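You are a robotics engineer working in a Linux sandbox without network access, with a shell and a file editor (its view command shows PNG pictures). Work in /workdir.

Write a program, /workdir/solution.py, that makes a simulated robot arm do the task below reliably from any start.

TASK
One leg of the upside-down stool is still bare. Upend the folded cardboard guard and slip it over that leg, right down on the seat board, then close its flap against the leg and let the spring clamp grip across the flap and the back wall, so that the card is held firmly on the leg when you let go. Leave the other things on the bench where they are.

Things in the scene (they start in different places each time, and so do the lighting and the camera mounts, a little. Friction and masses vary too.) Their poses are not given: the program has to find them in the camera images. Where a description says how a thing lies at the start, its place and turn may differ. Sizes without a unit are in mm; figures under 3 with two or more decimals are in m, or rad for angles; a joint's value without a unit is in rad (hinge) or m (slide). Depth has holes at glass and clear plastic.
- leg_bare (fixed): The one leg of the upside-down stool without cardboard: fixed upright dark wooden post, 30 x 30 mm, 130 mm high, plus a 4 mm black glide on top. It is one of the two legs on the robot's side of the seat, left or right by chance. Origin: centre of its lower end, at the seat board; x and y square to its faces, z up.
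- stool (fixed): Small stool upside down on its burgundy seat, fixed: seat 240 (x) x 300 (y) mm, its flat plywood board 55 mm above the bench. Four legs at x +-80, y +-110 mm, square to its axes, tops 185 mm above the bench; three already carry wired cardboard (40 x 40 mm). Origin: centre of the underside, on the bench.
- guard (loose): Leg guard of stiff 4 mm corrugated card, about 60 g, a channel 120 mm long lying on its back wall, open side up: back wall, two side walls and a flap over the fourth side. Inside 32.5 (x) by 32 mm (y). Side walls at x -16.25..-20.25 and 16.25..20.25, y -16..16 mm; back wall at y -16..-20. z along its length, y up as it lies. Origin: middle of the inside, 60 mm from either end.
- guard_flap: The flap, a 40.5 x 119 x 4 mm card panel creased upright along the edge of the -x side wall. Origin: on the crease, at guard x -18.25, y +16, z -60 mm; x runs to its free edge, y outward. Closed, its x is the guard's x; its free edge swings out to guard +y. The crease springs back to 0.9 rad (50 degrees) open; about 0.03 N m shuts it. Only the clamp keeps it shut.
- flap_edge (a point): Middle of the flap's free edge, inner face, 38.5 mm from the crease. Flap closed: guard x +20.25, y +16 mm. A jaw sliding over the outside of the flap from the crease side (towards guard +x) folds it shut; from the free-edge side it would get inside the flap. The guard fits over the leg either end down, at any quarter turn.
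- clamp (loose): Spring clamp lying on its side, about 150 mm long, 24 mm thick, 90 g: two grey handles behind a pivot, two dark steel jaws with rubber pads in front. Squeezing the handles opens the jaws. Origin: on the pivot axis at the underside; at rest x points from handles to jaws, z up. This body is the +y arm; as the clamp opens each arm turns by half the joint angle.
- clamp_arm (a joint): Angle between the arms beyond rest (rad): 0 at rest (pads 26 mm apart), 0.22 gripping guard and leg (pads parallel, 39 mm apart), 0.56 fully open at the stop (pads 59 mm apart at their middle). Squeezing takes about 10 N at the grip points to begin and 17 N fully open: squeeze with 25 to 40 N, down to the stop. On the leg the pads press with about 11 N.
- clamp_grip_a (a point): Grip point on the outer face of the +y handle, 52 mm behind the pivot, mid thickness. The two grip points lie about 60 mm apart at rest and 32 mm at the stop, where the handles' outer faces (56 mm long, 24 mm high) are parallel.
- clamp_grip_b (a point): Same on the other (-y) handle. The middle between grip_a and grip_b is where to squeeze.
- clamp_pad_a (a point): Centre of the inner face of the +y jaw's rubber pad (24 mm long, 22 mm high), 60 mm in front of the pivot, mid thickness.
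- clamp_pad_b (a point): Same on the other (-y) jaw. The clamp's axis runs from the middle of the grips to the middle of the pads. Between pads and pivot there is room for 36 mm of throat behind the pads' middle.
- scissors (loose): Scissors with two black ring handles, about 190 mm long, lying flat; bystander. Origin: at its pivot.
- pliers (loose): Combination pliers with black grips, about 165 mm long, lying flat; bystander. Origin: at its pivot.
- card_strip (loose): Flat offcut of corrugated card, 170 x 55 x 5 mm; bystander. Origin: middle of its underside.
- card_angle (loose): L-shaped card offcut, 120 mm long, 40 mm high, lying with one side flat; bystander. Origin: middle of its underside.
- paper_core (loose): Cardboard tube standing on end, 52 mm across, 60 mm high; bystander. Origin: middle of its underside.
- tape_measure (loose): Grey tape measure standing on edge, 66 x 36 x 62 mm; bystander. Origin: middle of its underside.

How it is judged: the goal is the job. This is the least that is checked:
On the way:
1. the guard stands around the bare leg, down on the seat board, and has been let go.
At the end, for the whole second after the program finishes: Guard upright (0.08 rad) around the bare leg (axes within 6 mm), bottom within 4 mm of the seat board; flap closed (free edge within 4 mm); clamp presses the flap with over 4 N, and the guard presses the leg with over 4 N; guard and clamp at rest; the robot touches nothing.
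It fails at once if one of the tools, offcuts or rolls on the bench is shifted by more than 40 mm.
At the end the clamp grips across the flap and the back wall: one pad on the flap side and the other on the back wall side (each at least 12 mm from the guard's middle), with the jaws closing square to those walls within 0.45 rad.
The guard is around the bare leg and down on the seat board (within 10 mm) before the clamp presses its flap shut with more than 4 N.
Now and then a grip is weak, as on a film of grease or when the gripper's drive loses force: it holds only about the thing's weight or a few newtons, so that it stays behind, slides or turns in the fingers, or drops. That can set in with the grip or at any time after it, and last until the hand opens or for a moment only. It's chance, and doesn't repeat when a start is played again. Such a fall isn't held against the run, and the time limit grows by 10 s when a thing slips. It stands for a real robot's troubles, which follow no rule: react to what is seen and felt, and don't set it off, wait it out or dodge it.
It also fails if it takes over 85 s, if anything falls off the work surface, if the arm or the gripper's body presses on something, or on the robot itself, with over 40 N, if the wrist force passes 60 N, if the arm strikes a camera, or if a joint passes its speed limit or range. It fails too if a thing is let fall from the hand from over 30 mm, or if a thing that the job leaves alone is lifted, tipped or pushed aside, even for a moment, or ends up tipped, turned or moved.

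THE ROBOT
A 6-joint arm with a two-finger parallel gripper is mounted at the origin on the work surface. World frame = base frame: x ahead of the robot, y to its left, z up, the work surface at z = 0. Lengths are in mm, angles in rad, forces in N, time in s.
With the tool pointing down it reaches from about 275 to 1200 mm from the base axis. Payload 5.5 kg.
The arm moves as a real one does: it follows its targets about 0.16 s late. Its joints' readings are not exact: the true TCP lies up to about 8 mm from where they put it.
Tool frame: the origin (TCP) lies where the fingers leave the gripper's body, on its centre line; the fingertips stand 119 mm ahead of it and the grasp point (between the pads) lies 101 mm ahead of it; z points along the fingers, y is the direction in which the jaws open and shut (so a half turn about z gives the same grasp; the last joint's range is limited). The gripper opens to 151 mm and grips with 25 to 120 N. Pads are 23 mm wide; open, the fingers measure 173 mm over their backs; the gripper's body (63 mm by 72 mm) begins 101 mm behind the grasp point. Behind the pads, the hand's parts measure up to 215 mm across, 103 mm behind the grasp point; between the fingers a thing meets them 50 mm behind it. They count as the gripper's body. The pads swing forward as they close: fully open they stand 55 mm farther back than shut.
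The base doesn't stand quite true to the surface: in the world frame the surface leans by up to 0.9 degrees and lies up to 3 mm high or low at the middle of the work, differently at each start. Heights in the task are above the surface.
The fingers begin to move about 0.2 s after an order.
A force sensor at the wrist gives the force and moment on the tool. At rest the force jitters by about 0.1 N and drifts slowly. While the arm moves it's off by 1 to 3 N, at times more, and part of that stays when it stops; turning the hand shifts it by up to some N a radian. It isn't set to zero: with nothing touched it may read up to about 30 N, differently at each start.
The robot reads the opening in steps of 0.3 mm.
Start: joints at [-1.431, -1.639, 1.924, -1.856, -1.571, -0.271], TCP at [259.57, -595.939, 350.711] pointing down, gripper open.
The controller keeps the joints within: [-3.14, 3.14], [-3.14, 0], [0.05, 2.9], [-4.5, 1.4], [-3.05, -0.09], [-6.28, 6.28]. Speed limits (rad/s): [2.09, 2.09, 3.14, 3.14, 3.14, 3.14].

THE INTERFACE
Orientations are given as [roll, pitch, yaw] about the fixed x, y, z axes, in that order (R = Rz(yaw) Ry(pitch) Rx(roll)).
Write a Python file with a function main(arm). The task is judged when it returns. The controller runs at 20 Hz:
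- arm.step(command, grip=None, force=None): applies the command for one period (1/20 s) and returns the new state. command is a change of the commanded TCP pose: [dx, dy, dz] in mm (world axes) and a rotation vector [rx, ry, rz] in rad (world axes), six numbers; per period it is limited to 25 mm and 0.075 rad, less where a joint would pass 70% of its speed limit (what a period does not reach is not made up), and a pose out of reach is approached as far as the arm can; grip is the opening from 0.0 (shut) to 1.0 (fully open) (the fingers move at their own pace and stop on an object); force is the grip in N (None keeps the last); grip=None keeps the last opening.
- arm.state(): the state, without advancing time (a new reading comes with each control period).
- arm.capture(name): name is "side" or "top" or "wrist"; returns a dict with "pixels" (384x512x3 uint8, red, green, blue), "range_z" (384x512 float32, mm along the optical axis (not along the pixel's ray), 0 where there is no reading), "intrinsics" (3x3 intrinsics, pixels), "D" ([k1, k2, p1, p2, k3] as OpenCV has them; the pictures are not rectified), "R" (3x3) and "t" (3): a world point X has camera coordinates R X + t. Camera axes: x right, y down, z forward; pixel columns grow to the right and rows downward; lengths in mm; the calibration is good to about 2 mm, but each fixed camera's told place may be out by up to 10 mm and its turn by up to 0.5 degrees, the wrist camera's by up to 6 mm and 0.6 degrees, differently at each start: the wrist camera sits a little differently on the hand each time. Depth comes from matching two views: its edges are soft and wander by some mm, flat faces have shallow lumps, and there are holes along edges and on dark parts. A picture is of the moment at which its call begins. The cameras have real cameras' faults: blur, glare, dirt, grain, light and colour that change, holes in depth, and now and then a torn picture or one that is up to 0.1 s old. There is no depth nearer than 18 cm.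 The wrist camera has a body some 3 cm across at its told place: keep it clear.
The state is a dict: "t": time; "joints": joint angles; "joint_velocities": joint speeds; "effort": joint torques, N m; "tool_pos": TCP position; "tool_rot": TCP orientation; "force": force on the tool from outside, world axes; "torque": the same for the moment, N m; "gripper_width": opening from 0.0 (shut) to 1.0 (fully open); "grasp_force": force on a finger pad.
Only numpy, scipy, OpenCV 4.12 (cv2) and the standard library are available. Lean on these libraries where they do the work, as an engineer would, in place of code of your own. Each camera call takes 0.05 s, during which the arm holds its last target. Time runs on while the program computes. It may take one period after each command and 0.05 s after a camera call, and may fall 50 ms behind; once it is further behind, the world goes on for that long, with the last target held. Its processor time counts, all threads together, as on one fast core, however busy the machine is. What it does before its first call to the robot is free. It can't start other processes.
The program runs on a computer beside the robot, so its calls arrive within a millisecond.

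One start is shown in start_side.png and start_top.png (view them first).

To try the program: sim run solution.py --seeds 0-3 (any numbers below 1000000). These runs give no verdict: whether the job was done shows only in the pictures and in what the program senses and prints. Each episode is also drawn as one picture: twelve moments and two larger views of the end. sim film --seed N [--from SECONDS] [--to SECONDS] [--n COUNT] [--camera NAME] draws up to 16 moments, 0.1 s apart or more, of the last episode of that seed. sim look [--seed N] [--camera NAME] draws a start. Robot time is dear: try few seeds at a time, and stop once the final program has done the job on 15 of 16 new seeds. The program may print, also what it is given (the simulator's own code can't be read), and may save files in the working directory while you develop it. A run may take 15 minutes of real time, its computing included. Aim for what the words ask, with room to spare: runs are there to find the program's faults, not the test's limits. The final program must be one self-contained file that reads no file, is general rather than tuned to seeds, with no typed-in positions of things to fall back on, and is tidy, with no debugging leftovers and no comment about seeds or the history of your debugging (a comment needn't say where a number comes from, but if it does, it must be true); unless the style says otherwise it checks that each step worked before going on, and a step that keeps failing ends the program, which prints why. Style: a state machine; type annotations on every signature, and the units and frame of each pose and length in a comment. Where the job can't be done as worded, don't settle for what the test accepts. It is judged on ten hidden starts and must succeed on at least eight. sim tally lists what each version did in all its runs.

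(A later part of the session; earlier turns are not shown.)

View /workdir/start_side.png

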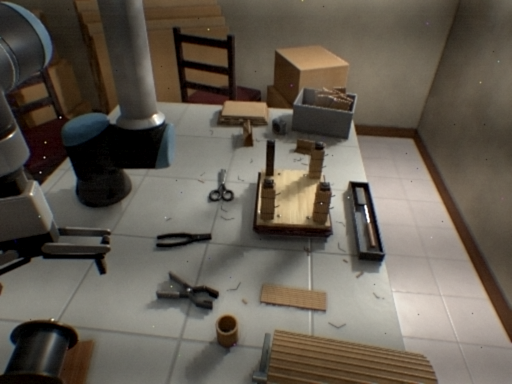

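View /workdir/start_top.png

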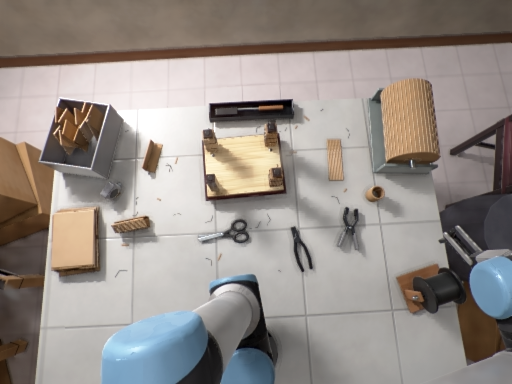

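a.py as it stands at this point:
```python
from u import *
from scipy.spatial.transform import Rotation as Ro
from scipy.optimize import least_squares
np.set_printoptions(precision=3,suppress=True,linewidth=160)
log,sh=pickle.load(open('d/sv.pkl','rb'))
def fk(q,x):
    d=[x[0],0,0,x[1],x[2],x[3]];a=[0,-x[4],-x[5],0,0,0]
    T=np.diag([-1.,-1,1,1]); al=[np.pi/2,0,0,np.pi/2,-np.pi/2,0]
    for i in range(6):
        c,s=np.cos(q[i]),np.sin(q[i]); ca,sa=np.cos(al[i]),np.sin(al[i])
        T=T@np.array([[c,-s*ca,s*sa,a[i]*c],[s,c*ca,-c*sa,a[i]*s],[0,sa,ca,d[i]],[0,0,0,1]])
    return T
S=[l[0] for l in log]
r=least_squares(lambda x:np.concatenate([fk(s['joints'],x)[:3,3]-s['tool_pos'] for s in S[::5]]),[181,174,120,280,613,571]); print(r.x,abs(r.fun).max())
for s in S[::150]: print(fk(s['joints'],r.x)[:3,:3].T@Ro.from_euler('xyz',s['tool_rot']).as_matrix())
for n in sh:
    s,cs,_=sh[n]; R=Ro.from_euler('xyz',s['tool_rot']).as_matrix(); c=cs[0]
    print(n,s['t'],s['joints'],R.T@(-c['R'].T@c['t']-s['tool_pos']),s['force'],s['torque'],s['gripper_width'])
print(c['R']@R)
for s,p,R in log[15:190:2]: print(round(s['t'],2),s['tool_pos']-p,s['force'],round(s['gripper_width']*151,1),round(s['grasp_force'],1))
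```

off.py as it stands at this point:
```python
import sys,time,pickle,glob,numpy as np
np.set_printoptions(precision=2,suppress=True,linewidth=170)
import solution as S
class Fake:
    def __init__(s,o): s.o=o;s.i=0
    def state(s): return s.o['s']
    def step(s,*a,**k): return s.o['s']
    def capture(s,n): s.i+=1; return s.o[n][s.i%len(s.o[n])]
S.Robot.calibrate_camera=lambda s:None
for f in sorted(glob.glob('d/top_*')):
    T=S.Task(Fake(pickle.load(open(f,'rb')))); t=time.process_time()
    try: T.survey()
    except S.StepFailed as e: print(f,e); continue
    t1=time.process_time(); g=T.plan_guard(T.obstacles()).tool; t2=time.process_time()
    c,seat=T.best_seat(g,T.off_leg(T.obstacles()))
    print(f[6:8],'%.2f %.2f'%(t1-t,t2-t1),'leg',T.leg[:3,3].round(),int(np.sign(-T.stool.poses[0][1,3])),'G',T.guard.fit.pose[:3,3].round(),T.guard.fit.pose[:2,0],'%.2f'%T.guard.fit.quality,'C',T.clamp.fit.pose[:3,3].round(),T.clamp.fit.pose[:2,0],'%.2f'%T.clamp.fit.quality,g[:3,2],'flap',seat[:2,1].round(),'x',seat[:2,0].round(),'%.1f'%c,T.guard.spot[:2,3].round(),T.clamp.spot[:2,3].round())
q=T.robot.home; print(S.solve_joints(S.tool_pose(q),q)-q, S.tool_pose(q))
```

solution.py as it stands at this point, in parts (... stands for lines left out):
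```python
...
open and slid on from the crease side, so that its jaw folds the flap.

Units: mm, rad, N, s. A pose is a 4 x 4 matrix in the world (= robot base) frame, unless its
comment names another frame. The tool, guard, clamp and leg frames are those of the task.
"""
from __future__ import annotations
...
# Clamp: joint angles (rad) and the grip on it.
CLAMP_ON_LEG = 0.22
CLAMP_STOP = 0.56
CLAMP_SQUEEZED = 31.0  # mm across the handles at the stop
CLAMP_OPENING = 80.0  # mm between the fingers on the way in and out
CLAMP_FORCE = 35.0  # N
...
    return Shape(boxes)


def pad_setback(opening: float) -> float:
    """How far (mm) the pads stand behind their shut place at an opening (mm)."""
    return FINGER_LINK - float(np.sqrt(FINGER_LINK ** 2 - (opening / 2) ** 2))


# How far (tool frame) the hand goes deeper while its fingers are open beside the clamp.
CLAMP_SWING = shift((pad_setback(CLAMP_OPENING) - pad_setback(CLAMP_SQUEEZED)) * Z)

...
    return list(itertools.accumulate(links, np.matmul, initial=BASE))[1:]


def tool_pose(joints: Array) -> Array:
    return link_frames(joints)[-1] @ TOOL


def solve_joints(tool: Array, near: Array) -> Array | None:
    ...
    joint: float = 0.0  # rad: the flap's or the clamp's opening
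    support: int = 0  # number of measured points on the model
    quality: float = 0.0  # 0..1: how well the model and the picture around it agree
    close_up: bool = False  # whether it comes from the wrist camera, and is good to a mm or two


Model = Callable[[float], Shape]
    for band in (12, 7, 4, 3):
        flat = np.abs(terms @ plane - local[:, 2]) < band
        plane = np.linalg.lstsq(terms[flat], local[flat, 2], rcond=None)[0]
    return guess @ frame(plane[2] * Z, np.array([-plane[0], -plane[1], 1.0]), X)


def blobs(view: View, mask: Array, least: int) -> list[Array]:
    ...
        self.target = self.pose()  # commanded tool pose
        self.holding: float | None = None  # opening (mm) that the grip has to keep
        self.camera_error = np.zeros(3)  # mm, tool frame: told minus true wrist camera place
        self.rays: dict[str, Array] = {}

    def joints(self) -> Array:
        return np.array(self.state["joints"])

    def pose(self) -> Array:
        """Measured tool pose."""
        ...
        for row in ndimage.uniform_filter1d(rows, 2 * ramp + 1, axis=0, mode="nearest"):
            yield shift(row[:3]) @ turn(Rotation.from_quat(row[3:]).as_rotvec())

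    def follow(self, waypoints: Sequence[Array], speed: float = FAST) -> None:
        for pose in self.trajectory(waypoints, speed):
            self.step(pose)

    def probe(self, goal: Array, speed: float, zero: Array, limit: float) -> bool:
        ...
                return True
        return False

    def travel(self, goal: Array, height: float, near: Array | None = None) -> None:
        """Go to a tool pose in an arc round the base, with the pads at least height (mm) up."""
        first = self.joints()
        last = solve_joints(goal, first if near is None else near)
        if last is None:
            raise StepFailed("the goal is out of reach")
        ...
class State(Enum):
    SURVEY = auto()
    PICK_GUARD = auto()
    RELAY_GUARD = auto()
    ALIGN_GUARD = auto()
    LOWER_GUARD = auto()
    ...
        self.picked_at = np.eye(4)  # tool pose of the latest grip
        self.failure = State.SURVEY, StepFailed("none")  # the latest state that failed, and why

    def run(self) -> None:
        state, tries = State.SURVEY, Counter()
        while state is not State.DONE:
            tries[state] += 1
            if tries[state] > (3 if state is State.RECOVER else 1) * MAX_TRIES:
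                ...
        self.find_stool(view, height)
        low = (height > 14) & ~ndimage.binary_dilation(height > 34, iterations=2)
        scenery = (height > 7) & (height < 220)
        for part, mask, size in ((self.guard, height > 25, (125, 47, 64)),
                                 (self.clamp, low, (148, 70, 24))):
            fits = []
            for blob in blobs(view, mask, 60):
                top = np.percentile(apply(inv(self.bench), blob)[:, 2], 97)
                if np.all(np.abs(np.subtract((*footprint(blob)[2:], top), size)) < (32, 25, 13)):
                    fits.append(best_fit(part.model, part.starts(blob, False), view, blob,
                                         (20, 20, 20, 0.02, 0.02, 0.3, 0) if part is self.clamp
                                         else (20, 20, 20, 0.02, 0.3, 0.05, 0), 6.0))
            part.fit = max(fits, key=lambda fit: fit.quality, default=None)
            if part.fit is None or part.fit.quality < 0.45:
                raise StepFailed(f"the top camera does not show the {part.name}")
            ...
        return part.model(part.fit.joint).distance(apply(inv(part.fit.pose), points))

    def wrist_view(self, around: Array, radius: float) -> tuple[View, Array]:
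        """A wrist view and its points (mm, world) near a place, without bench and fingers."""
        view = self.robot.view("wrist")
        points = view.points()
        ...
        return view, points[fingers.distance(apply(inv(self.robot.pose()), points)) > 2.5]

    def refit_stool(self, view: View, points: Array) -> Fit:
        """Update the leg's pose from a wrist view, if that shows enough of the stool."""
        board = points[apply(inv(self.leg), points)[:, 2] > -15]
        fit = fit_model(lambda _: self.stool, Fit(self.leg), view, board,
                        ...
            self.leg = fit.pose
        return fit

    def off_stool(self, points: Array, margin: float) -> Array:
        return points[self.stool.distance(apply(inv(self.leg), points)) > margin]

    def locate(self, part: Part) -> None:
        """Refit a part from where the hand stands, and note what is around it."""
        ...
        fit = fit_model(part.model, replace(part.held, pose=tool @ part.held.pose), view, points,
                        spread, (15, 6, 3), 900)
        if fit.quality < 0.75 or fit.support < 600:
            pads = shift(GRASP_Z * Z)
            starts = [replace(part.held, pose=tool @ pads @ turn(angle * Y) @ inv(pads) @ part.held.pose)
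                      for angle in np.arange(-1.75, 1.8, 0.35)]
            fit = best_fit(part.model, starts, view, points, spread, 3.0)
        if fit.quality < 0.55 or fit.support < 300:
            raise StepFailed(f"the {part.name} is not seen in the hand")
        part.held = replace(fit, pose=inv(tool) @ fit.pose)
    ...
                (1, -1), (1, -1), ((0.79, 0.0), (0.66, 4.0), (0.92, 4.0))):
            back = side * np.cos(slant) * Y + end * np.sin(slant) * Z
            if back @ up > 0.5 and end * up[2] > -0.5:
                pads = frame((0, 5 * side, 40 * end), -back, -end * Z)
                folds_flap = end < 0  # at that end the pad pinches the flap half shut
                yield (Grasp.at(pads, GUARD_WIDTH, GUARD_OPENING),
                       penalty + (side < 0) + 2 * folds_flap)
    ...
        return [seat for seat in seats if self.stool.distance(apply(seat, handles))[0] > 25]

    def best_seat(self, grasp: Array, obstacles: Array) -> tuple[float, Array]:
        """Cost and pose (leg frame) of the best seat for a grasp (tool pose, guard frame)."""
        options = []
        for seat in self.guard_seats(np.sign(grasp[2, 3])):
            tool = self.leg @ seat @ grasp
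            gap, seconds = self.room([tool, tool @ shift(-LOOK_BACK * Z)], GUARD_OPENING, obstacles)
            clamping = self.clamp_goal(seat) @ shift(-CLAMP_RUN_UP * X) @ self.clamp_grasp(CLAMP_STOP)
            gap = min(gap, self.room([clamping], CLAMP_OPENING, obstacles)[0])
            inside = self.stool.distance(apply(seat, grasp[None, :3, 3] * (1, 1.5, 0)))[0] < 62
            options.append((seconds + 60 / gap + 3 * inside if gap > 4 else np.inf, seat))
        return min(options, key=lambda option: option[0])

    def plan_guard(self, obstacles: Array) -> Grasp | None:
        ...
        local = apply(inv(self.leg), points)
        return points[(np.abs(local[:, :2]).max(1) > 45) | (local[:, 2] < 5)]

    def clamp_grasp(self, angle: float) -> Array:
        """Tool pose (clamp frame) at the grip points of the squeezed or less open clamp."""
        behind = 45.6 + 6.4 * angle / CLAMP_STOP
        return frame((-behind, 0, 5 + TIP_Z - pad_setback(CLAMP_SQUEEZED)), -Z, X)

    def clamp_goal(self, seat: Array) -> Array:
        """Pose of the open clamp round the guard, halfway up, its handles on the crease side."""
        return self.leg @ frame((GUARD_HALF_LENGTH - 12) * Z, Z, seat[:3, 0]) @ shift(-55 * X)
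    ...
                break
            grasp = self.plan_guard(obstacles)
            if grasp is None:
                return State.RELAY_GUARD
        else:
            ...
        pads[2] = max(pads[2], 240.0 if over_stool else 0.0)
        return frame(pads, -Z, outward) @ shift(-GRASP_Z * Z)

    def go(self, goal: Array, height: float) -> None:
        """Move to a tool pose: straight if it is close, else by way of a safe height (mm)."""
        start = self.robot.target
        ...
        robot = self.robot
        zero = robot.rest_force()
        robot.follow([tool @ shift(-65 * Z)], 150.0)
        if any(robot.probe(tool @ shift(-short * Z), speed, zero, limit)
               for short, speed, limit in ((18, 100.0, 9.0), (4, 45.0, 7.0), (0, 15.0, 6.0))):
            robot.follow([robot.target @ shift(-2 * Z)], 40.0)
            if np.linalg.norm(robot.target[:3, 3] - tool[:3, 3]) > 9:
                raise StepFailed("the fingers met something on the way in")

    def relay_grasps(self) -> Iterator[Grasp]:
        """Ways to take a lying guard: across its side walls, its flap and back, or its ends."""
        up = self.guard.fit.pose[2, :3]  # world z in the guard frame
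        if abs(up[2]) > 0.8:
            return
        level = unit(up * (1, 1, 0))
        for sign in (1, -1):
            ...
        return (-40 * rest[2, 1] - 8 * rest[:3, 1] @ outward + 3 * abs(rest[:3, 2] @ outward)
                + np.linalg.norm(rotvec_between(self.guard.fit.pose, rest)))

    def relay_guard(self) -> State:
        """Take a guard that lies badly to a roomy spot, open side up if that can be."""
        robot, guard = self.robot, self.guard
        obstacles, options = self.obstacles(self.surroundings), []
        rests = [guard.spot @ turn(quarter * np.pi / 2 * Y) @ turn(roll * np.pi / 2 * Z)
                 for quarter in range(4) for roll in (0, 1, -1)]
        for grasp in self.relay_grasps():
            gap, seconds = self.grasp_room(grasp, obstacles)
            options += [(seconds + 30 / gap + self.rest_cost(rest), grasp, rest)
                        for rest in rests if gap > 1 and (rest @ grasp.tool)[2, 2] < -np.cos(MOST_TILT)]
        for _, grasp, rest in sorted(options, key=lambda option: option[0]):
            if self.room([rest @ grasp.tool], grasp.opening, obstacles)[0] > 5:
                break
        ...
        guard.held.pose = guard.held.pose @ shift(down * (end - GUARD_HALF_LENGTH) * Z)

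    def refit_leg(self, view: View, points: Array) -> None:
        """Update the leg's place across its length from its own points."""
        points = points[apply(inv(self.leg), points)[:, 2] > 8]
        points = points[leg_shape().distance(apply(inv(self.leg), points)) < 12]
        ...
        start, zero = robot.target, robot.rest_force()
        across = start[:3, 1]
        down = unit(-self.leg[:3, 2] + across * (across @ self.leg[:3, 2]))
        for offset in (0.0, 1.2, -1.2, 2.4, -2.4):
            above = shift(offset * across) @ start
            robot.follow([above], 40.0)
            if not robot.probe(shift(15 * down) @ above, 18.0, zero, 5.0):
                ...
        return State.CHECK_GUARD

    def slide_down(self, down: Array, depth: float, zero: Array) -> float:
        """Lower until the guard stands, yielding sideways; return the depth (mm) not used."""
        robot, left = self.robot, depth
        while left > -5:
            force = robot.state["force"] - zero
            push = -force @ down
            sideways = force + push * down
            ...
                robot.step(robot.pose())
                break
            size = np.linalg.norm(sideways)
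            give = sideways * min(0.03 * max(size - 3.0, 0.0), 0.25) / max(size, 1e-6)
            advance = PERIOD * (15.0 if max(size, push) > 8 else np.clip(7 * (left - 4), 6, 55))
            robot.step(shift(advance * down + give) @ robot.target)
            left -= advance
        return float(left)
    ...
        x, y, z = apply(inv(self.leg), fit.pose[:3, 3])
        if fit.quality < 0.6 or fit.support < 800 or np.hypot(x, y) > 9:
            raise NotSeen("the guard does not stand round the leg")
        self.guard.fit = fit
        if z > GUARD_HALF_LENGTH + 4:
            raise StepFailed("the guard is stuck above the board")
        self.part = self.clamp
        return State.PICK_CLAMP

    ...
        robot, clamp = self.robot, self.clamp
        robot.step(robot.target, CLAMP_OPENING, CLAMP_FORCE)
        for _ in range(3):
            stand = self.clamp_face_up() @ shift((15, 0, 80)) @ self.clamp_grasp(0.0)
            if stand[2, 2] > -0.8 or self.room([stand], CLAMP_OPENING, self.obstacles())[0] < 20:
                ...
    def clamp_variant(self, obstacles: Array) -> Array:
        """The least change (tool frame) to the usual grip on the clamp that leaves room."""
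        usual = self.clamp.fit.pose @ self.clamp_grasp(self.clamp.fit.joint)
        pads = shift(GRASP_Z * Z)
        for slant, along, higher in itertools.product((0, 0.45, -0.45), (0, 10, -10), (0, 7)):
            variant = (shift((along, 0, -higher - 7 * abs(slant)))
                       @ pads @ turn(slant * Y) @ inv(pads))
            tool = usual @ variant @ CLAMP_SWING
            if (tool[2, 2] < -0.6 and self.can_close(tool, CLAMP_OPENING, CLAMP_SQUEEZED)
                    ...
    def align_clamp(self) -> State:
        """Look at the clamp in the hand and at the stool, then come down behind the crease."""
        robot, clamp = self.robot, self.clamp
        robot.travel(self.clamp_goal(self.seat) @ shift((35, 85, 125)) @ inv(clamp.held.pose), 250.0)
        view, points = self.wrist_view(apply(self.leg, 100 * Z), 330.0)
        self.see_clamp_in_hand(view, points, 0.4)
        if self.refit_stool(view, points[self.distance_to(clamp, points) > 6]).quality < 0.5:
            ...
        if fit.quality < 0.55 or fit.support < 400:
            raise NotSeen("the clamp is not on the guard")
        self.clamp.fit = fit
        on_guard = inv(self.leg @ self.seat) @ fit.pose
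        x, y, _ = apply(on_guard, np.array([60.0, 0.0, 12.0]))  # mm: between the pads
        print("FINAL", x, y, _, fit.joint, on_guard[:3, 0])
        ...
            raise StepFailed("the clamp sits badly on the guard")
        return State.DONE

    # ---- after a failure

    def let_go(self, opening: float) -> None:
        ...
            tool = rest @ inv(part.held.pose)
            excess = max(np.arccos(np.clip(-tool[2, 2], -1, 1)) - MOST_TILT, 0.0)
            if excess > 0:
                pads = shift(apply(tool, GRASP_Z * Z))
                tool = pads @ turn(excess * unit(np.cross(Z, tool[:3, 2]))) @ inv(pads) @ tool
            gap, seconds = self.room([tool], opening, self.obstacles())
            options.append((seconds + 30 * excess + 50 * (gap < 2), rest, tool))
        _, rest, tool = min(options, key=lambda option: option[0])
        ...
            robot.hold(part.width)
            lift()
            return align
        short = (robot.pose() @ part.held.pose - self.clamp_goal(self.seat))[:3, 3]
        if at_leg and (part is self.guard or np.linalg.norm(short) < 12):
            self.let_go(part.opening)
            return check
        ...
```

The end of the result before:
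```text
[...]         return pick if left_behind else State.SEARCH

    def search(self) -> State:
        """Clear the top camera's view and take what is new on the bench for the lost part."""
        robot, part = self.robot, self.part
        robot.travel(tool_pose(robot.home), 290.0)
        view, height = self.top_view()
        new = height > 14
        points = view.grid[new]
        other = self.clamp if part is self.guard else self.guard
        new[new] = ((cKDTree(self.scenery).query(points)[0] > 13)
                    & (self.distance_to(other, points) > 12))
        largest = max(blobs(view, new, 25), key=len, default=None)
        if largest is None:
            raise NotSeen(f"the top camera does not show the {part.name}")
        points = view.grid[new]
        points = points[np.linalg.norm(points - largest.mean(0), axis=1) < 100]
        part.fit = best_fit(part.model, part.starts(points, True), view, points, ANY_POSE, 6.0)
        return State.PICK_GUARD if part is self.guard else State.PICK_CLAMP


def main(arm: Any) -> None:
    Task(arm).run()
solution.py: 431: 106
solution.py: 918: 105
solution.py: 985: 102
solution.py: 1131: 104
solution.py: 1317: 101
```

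```bash
cd /workdir; python3 - <<'E'
s=open('solution.py').read()
def rep(a,b):
    global s
    assert a in s,a
    s=s.replace(a,b)
def between(a,b,new):
    global s
    i=s.index(a); j=s.index(b,i); s=s[:i]+new+s[j:]
rep("RELAY_GUARD","RELOCATE_GUARD"); rep("relay_guard","relocate_guard"); rep("relay_grasps","relocation_grasps")
rep("goal: Array, height: float, near: Array | None = None)","goal: Array, height: float)")
rep("solve_joints(goal, first if near is None else near)","solve_joints(goal, first)")
rep("# mm across the handles at the stop","# mm between the fingers with the handles at the stop")
rep("    return guess @ frame(plane[2] * Z, np.array([-plane[0], -plane[1], 1.0]), X)\n",
"    bench = guess @ frame(plane[2] * Z, np.array([-plane[0], -plane[1], 1.0]), X)\n    return bench if bench[2, 2] > np.cos(0.06) else guess\n")
rep("    close_up: bool = False  # whether it comes from the wrist camera, and is good to a mm or two\n","    close_up: bool = False  # whether it comes from the wrist camera\n")
rep('''            pads = shift(GRASP_Z * Z)
            starts = [replace(part.held, pose=tool @ pads @ turn(angle * Y) @ inv(pads) @ part.held.pose)
''','''            starts = [replace(part.held, pose=tool @ about_pads(angle * Y) @ part.held.pose)
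''')
rep('''        pads = shift(GRASP_Z * Z)
        for slant, along, higher in itertools.product((0, 0.45, -0.45), (0, 10, -10), (0, 7)):
            variant = (shift((along, 0, -higher - 7 * abs(slant)))
                       @ pads @ turn(slant * Y) @ inv(pads))
''','''        for slant, along, higher in itertools.product((0, 0.45, -0.45), (0, 10, -10), (0, 7)):
            variant = shift((along, 0, -higher - 7 * abs(slant))) @ about_pads(slant * Y)  # mm, rad
''')
rep('''                pads = shift(apply(tool, GRASP_Z * Z))
                tool = pads @ turn(excess * unit(np.cross(Z, tool[:3, 2]))) @ inv(pads) @ tool
''','''                tool = tool @ about_pads(excess * unit(np.cross(tool[2, :3], Z)))
''')
rep('''def pad_setback(''','''def about_pads(rotvec: Array) -> Array:
    """Rotation (rad, tool frame) about the middle of the pads."""
    return shift(GRASP_Z * Z) @ turn(rotvec) @ shift(-GRASP_Z * Z)


def pad_setback(''')
rep('''            clamping = self.clamp_goal(seat) @ shift(-CLAMP_RUN_UP * X) @ self.clamp_grasp(CLAMP_STOP)
            gap = min(gap, self.room([clamping], CLAMP_OPENING, obstacles)[0])
            inside = self.stool.distance(apply(seat, grasp[None, :3, 3] * (1, 1.5, 0)))[0] < 62
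            options.append((seconds + 60 / gap + 3 * inside if gap > 4 else np.inf, seat))
''','''            clamping = self.clamp_goal(seat) @ shift(-CLAMP_RUN_UP * X) @ clamp_grasp(CLAMP_STOP)
            gap = min(gap, self.room([clamping], CLAMP_OPENING, obstacles)[0])
            under_hand = apply(seat, grasp[None, :3, 3] * (1, 1.5, 0))  # mm, leg frame
            over_stool = self.stool.distance(under_hand)[0] < GUARD_HALF_LENGTH + 2
            options.append((seconds + 60 / gap + 3 * over_stool if gap > 4 else np.inf, seat))
''')
rep('"""Cost and pose (leg frame) of the best seat','"""Cost (s) and pose (leg frame) of the best seat')
between("    def clamp_grasp(self","    def clamp_goal","")
rep("self.clamp_grasp(","clamp_grasp(")
rep('''# How far (tool frame) the hand goes''','''def clamp_grasp(angle: float) -> Array:
    """Tool pose (clamp frame) at the grip points of the clamp when it is open by angle (rad)."""
    behind = 45.6 + 6.4 * angle / CLAMP_STOP  # mm from the pivot
    tips = 5.0  # mm from the clamp's underside up to the fingertips
    return frame((-behind, 0, tips + TIP_Z - pad_setback(CLAMP_SQUEEZED)), -Z, X)


# How far (tool frame) the hand goes''')
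rep('''            options += [(seconds + 30 / gap + self.rest_cost(rest), grasp, rest)
                        for rest in rests if gap > 1 and (rest @ grasp.tool)[2, 2] < -np.cos(MOST_TILT)]
''','''            options += [(seconds + 30 / gap + self.rest_cost(rest), grasp, rest) for rest in rests
                        if gap > 1 and (rest @ grasp.tool)[2, 2] < -np.cos(MOST_TILT)]
''')
rep('''        robot.travel(self.clamp_goal(self.seat) @ shift((35, 85, 125)) @ inv(clamp.held.pose), 250.0)
''','''        beside = shift((35, 85, 125))  # mm, clamp frame: here the jaws do not hide the leg
        robot.travel(self.clamp_goal(self.seat) @ beside @ inv(clamp.held.pose), 250.0)
''')
between("        on_guard = inv(self.leg @ self.seat) @ fit.pose","    # ---- after a failure",'''        to_guard = inv(self.leg @ self.seat)
        x, y, z = apply(to_guard @ fit.pose, np.array([60.0, 0.0, 12.0]))  # mm: between the pads
        skew = np.arcsin((to_guard @ fit.pose)[1, 0])  # rad: of the jaws against the walls
        flap_room = Shape([box((-15, 31, -55), (20, 55, 55))])  # guard frame
        flap_open = np.sum(flap_room.distance(apply(to_guard, points)) == 0) > 60
        print(f"Clamp open by {fit.joint:.2f} rad, askew by {skew:.2f} rad, pads at "
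              f"({x:.0f}, {y:.0f}, {z:.0f}) mm in the guard; flap {'open' if flap_open else 'shut'}.")
        if (flap_open or abs(fit.joint - CLAMP_ON_LEG) > 0.06 or abs(skew) > 0.25
                or abs(x) > 12 or abs(y) > 6):
            raise StepFailed("the clamp sits badly on the guard")
        return State.DONE

''')
rep('''        print(f"Clamp open by {fit.joint:.2f} rad, askew by {skew:.2f} rad, pads at "
              f"({x:.0f}, {y:.0f}, {z:.0f}) mm in the guard; flap {'open' if flap_open else 'shut'}.")
''','''        print(f"Flap {'open' if flap_open else 'shut'}; clamp open by {fit.joint:.2f} rad, askew "
              f"by {skew:.2f} rad, its pads at ({x:.0f}, {y:.0f}, {z:.0f}) mm in the guard.")
''')
rep('''        self.guard.fit = fit
        if z >''','''        self.guard.fit = fit
        print(f"Guard {np.hypot(x, y):.0f} mm off the leg's axis, "
              f"{z - GUARD_HALF_LENGTH:.0f} mm over the board.")
        if z >''')
rep('''        for part, mask, size in ((self.guard, height > 25, (125, 47, 64)),
                                 (self.clamp, low, (148, 70, 24))):
''','''        # For each part: its pixels, its length, width and height (mm), the spread of its pose.
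        for part, mask, size, spread in (
                (self.guard, height > 25, (125, 47, 64), (20, 20, 20, 0.02, 0.3, 0.05, 0)),
                (self.clamp, low, (148, 70, 24), (20, 20, 20, 0.02, 0.02, 0.3, 0))):
''')
between("                    fits.append(best_fit(part.model","            part.fit = max(fits",'''                    fits.append(best_fit(part.model, part.starts(blob, False), view, blob, spread, 6))
''')
rep("fits.append(best_fit(part.model, part.starts(blob, False), view, blob, spread, 6))","starts = part.starts(blob, False)\n                    fits.append(best_fit(part.model, starts, view, blob, spread, 6.0))")
rep('''    def off_stool(self, points: Array, margin: float) -> Array:
''','''    def off_stool(self, points: Array, margin: float) -> Array:
        """The points (mm, world) farther than margin (mm) from the stool."""
''')
rep('''        """A wrist view and its points (mm, world) near a place, without bench and fingers."""''','''        """A wrist view and its points within radius of a place (mm, world), less bench and hand."""''')
rep('''        """Update the leg's pose from a wrist view, if that shows enough of the stool."""''','''        """Update the leg's pose from wrist points (mm, world), if they show enough of the stool."""''')
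rep('''"""Update the leg's place across its length from its own points."""''','''"""Update the leg's place across its length from its own points (mm, world)."""''')
rep('''        """Lower until the guard stands, yielding sideways; return the depth (mm) not used."""''','''        """Lower until the guard stands, yielding sideways; return the depth (mm) not used.

        down: direction (world). depth: expected way (mm). zero: force (N) with nothing touched.
        """''')
rep('''            advance = PERIOD * (15.0 if max(size, push) > 8 else np.clip(7 * (left - 4), 6, 55))
''','''            speed = 15.0 if max(size, push) > 8 else np.clip(7 * (left - 4), 6, 55)  # mm/s
            advance = PERIOD * speed
''')
rep("/ max(size, 1e-6)\n","/ max(size, 1e-6)  # mm\n")
rep("        for offset in (0.0, 1.2, -1.2, 2.4, -2.4):\n","        for offset in (0.0, 1.2, -1.2, 2.4, -2.4):  # mm along the tool's y\n")
rep('''        if any(robot.probe(tool @ shift(-short * Z), speed, zero, limit)
               for short, speed, limit in ((18, 100.0, 9.0), (4, 45.0, 7.0), (0, 15.0, 6.0))):
''','''        stages = (18, 100.0, 9.0), (4, 45.0, 7.0), (0, 15.0, 6.0)  # mm short of the pose, mm/s, N
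        if any(robot.probe(tool @ shift(-short * Z), speed, zero, limit)
               for short, speed, limit in stages):
''')
rep('''                pads = frame((0, 5 * side, 40 * end), -back, -end * Z)
''','''                pads = frame((0, 5 * side, 40 * end), -back, -end * Z)  # mm, guard frame
''')
rep("  # at that end the pad pinches the flap half shut","  # at that end the pad tends to pinch the flap half shut")
rep('''        """Ways to take a lying guard: across its side walls, its flap and back, or its ends."""''','''        """Ways to take a lying guard: across its side walls, its flap and back, or its ends.

        The pads' places are in mm in the guard frame, their slants in rad.
        """''')
rep('''        short = (robot.pose() @ part.held.pose - self.clamp_goal(self.seat))[:3, 3]
''','''        short = (robot.pose() @ part.held.pose - self.clamp_goal(self.seat))[:3, 3]  # mm, world
''')
rep('''    def joints(self) -> Array:
''','''    def joints(self) -> Array:
        """Measured joint angles (rad)."""
''')
rep('''    def follow(self, waypoints: Sequence[Array], speed: float = FAST) -> None:
''','''    def follow(self, waypoints: Sequence[Array], speed: float = FAST) -> None:
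        """Move through tool poses at a speed (mm/s)."""
''')
rep('''    def run(self) -> None:
''','''    def run(self) -> None:
        """Go from state to state until the job is done or one state has had too many tries."""
''')
rep('''def tool_pose(joints: Array) -> Array:
''','''def tool_pose(joints: Array) -> Array:
    """Tool pose at the given joint angles (rad)."""
''')
rep('''        self.rays: dict[str, Array] = {}''','''        self.rays: dict[str, Array] = {}  # each camera's pixel rays (camera frame, z = 1)''')
rep("comment names another frame. The tool, guard, clamp and leg frames are those of the task.","comment names another frame; in `a @ shift(...)` the offset is in the frame of a, and in\n`shift(...) @ a` in the frame that a is given in. The tool, guard, clamp and leg frames are\nthose of the task. Heights for travel are those of the pads over the world's z = 0.")
open('solution.py','w').write(s)
E
awk 'length>100{print FNR": "$0}' solution.py
python3 - <<'E'
import ast,numpy as np,solution as S
t=ast.parse(open('/workdir/solution.py').read())
for n in ast.walk(t):
    if isinstance(n,ast.FunctionDef):
        if n.returns is None or any(a.annotation is None and a.arg not in('self','cls') for a in n.args.args): print('unannotated',n.name)
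tool=S.frame((0,0,0),np.array([1,.3,-.3]),S.Z); ex=np.arccos(-tool[2,2])-.88
print(np.arccos(-(tool@S.about_pads(ex*S.unit(np.cross(tool[2,:3],S.Z))))[2,2]))
E
python3 off.py | wc -l; time sim run solution.py --seeds 100-107 > f1.txt; grep -v " s  [A-Z_]*$\|printed\|drawn" f1.txt
```

```text
446:     return Fit(pose, joint, inliers * stride, inliers / max(np.sum(error < 2 * gates[-1] + 1), 1) * solid)
0.88
24
seed 100: ran (58.24 s, 3.44 s of it while the program computed)
  peaks (forces smoothed over 0.04 s; joint_speed as a share of its limit): {'wrist_N': 12.83, 'joint_speed': 0.57}
     19.0 s  CHECK_GUARD failed: the guard does not stand round the leg
    Guard 1 mm off the leg's axis, -1 mm over the board.
    Flap shut; clamp open by 0.23 rad, askew by 0.02 rad, its pads at (3, 1, 0) mm in the guard.
    Done: the guard is clamped on the leg.
seed 101: ran (44.11 s, 2.01 s of it while the program computed)
  peaks (forces smoothed over 0.04 s; joint_speed as a share of its limit): {'wrist_N': 12.97, 'joint_speed': 0.43}
    Guard 8 mm off the leg's axis, -0 mm over the board.
    Flap shut; clamp open by 0.22 rad, askew by 0.00 rad, its pads at (1, 0, 1) mm in the guard.
    Done: the guard is clamped on the leg.
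seed 102: ran (37.28 s, 1.82 s of it while the program computed)
  peaks (forces smoothed over 0.04 s; joint_speed as a share of its limit): {'wrist_N': 15.0, 'joint_speed': 0.51}
    Guard 1 mm off the leg's axis, -0 mm over the board.
    Flap shut; clamp open by 0.23 rad, askew by 0.01 rad, its pads at (1, -0, 1) mm in the guard.
    Done: the guard is clamped on the leg.
seed 103: ran (36.38 s, 1.93 s of it while the program computed)
  peaks (forces smoothed over 0.04 s; joint_speed as a share of its limit): {'wrist_N': 13.71, 'joint_speed': 0.55}
    Guard 3 mm off the leg's axis, 0 mm over the board.
    Flap shut; clamp open by 0.22 rad, askew by 0.02 rad, its pads at (-0, 0, -1) mm in the guard.
    Done: the guard is clamped on the leg.
seed 104: ran (37.2 s, 1.75 s of it while the program computed)
  peaks (forces smoothed over 0.04 s; joint_speed as a share of its limit): {'wrist_N': 11.94, 'joint_speed': 0.44}
    Guard 2 mm off the leg's axis, 0 mm over the board.
    Flap shut; clamp open by 0.22 rad, askew by 0.00 rad, its pads at (1, -0, -0) mm in the guard.
    Done: the guard is clamped on the leg.
seed 105: ran (36.66 s, 1.81 s of it while the program computed)
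  peaks (forces smoothed over 0.04 s; joint_speed as a share of its limit): {'wrist_N': 14.32, 'joint_speed': 0.52}
    Guard 2 mm off the leg's axis, -0 mm over the board.
    Flap shut; clamp open by 0.22 rad, askew by 0.02 rad, its pads at (1, 1, 0) mm in the guard.
    Done: the guard is clamped on the leg.
seed 106: ran (36.71 s, 2.01 s of it while the program computed)
  peaks (forces smoothed over 0.04 s; joint_speed as a share of its limit): {'wrist_N': 12.12, 'joint_speed': 0.46}
    Guard 2 mm off the leg's axis, -0 mm over the board.
    Flap shut; clamp open by 0.23 rad, askew by 0.04 rad, its pads at (1, -0, 1) mm in the guard.
    Done: the guard is clamped on the leg.
seed 107: ran (38.55 s, 1.9 s of it while the program computed)
  peaks (forces smoothed over 0.04 s; joint_speed as a share of its limit): {'wrist_N': 13.79, 'joint_speed': 0.45}
    Guard 1 mm off the leg's axis, 0 mm over the board.
    Flap shut; clamp open by 0.22 rad, askew by 0.01 rad, its pads at (2, 1, -2) mm in the guard.
    Done: the guard is clamped on the leg.
8 run

real	3m21.233s
user	0m0.034s
sys	0m0.004s
```

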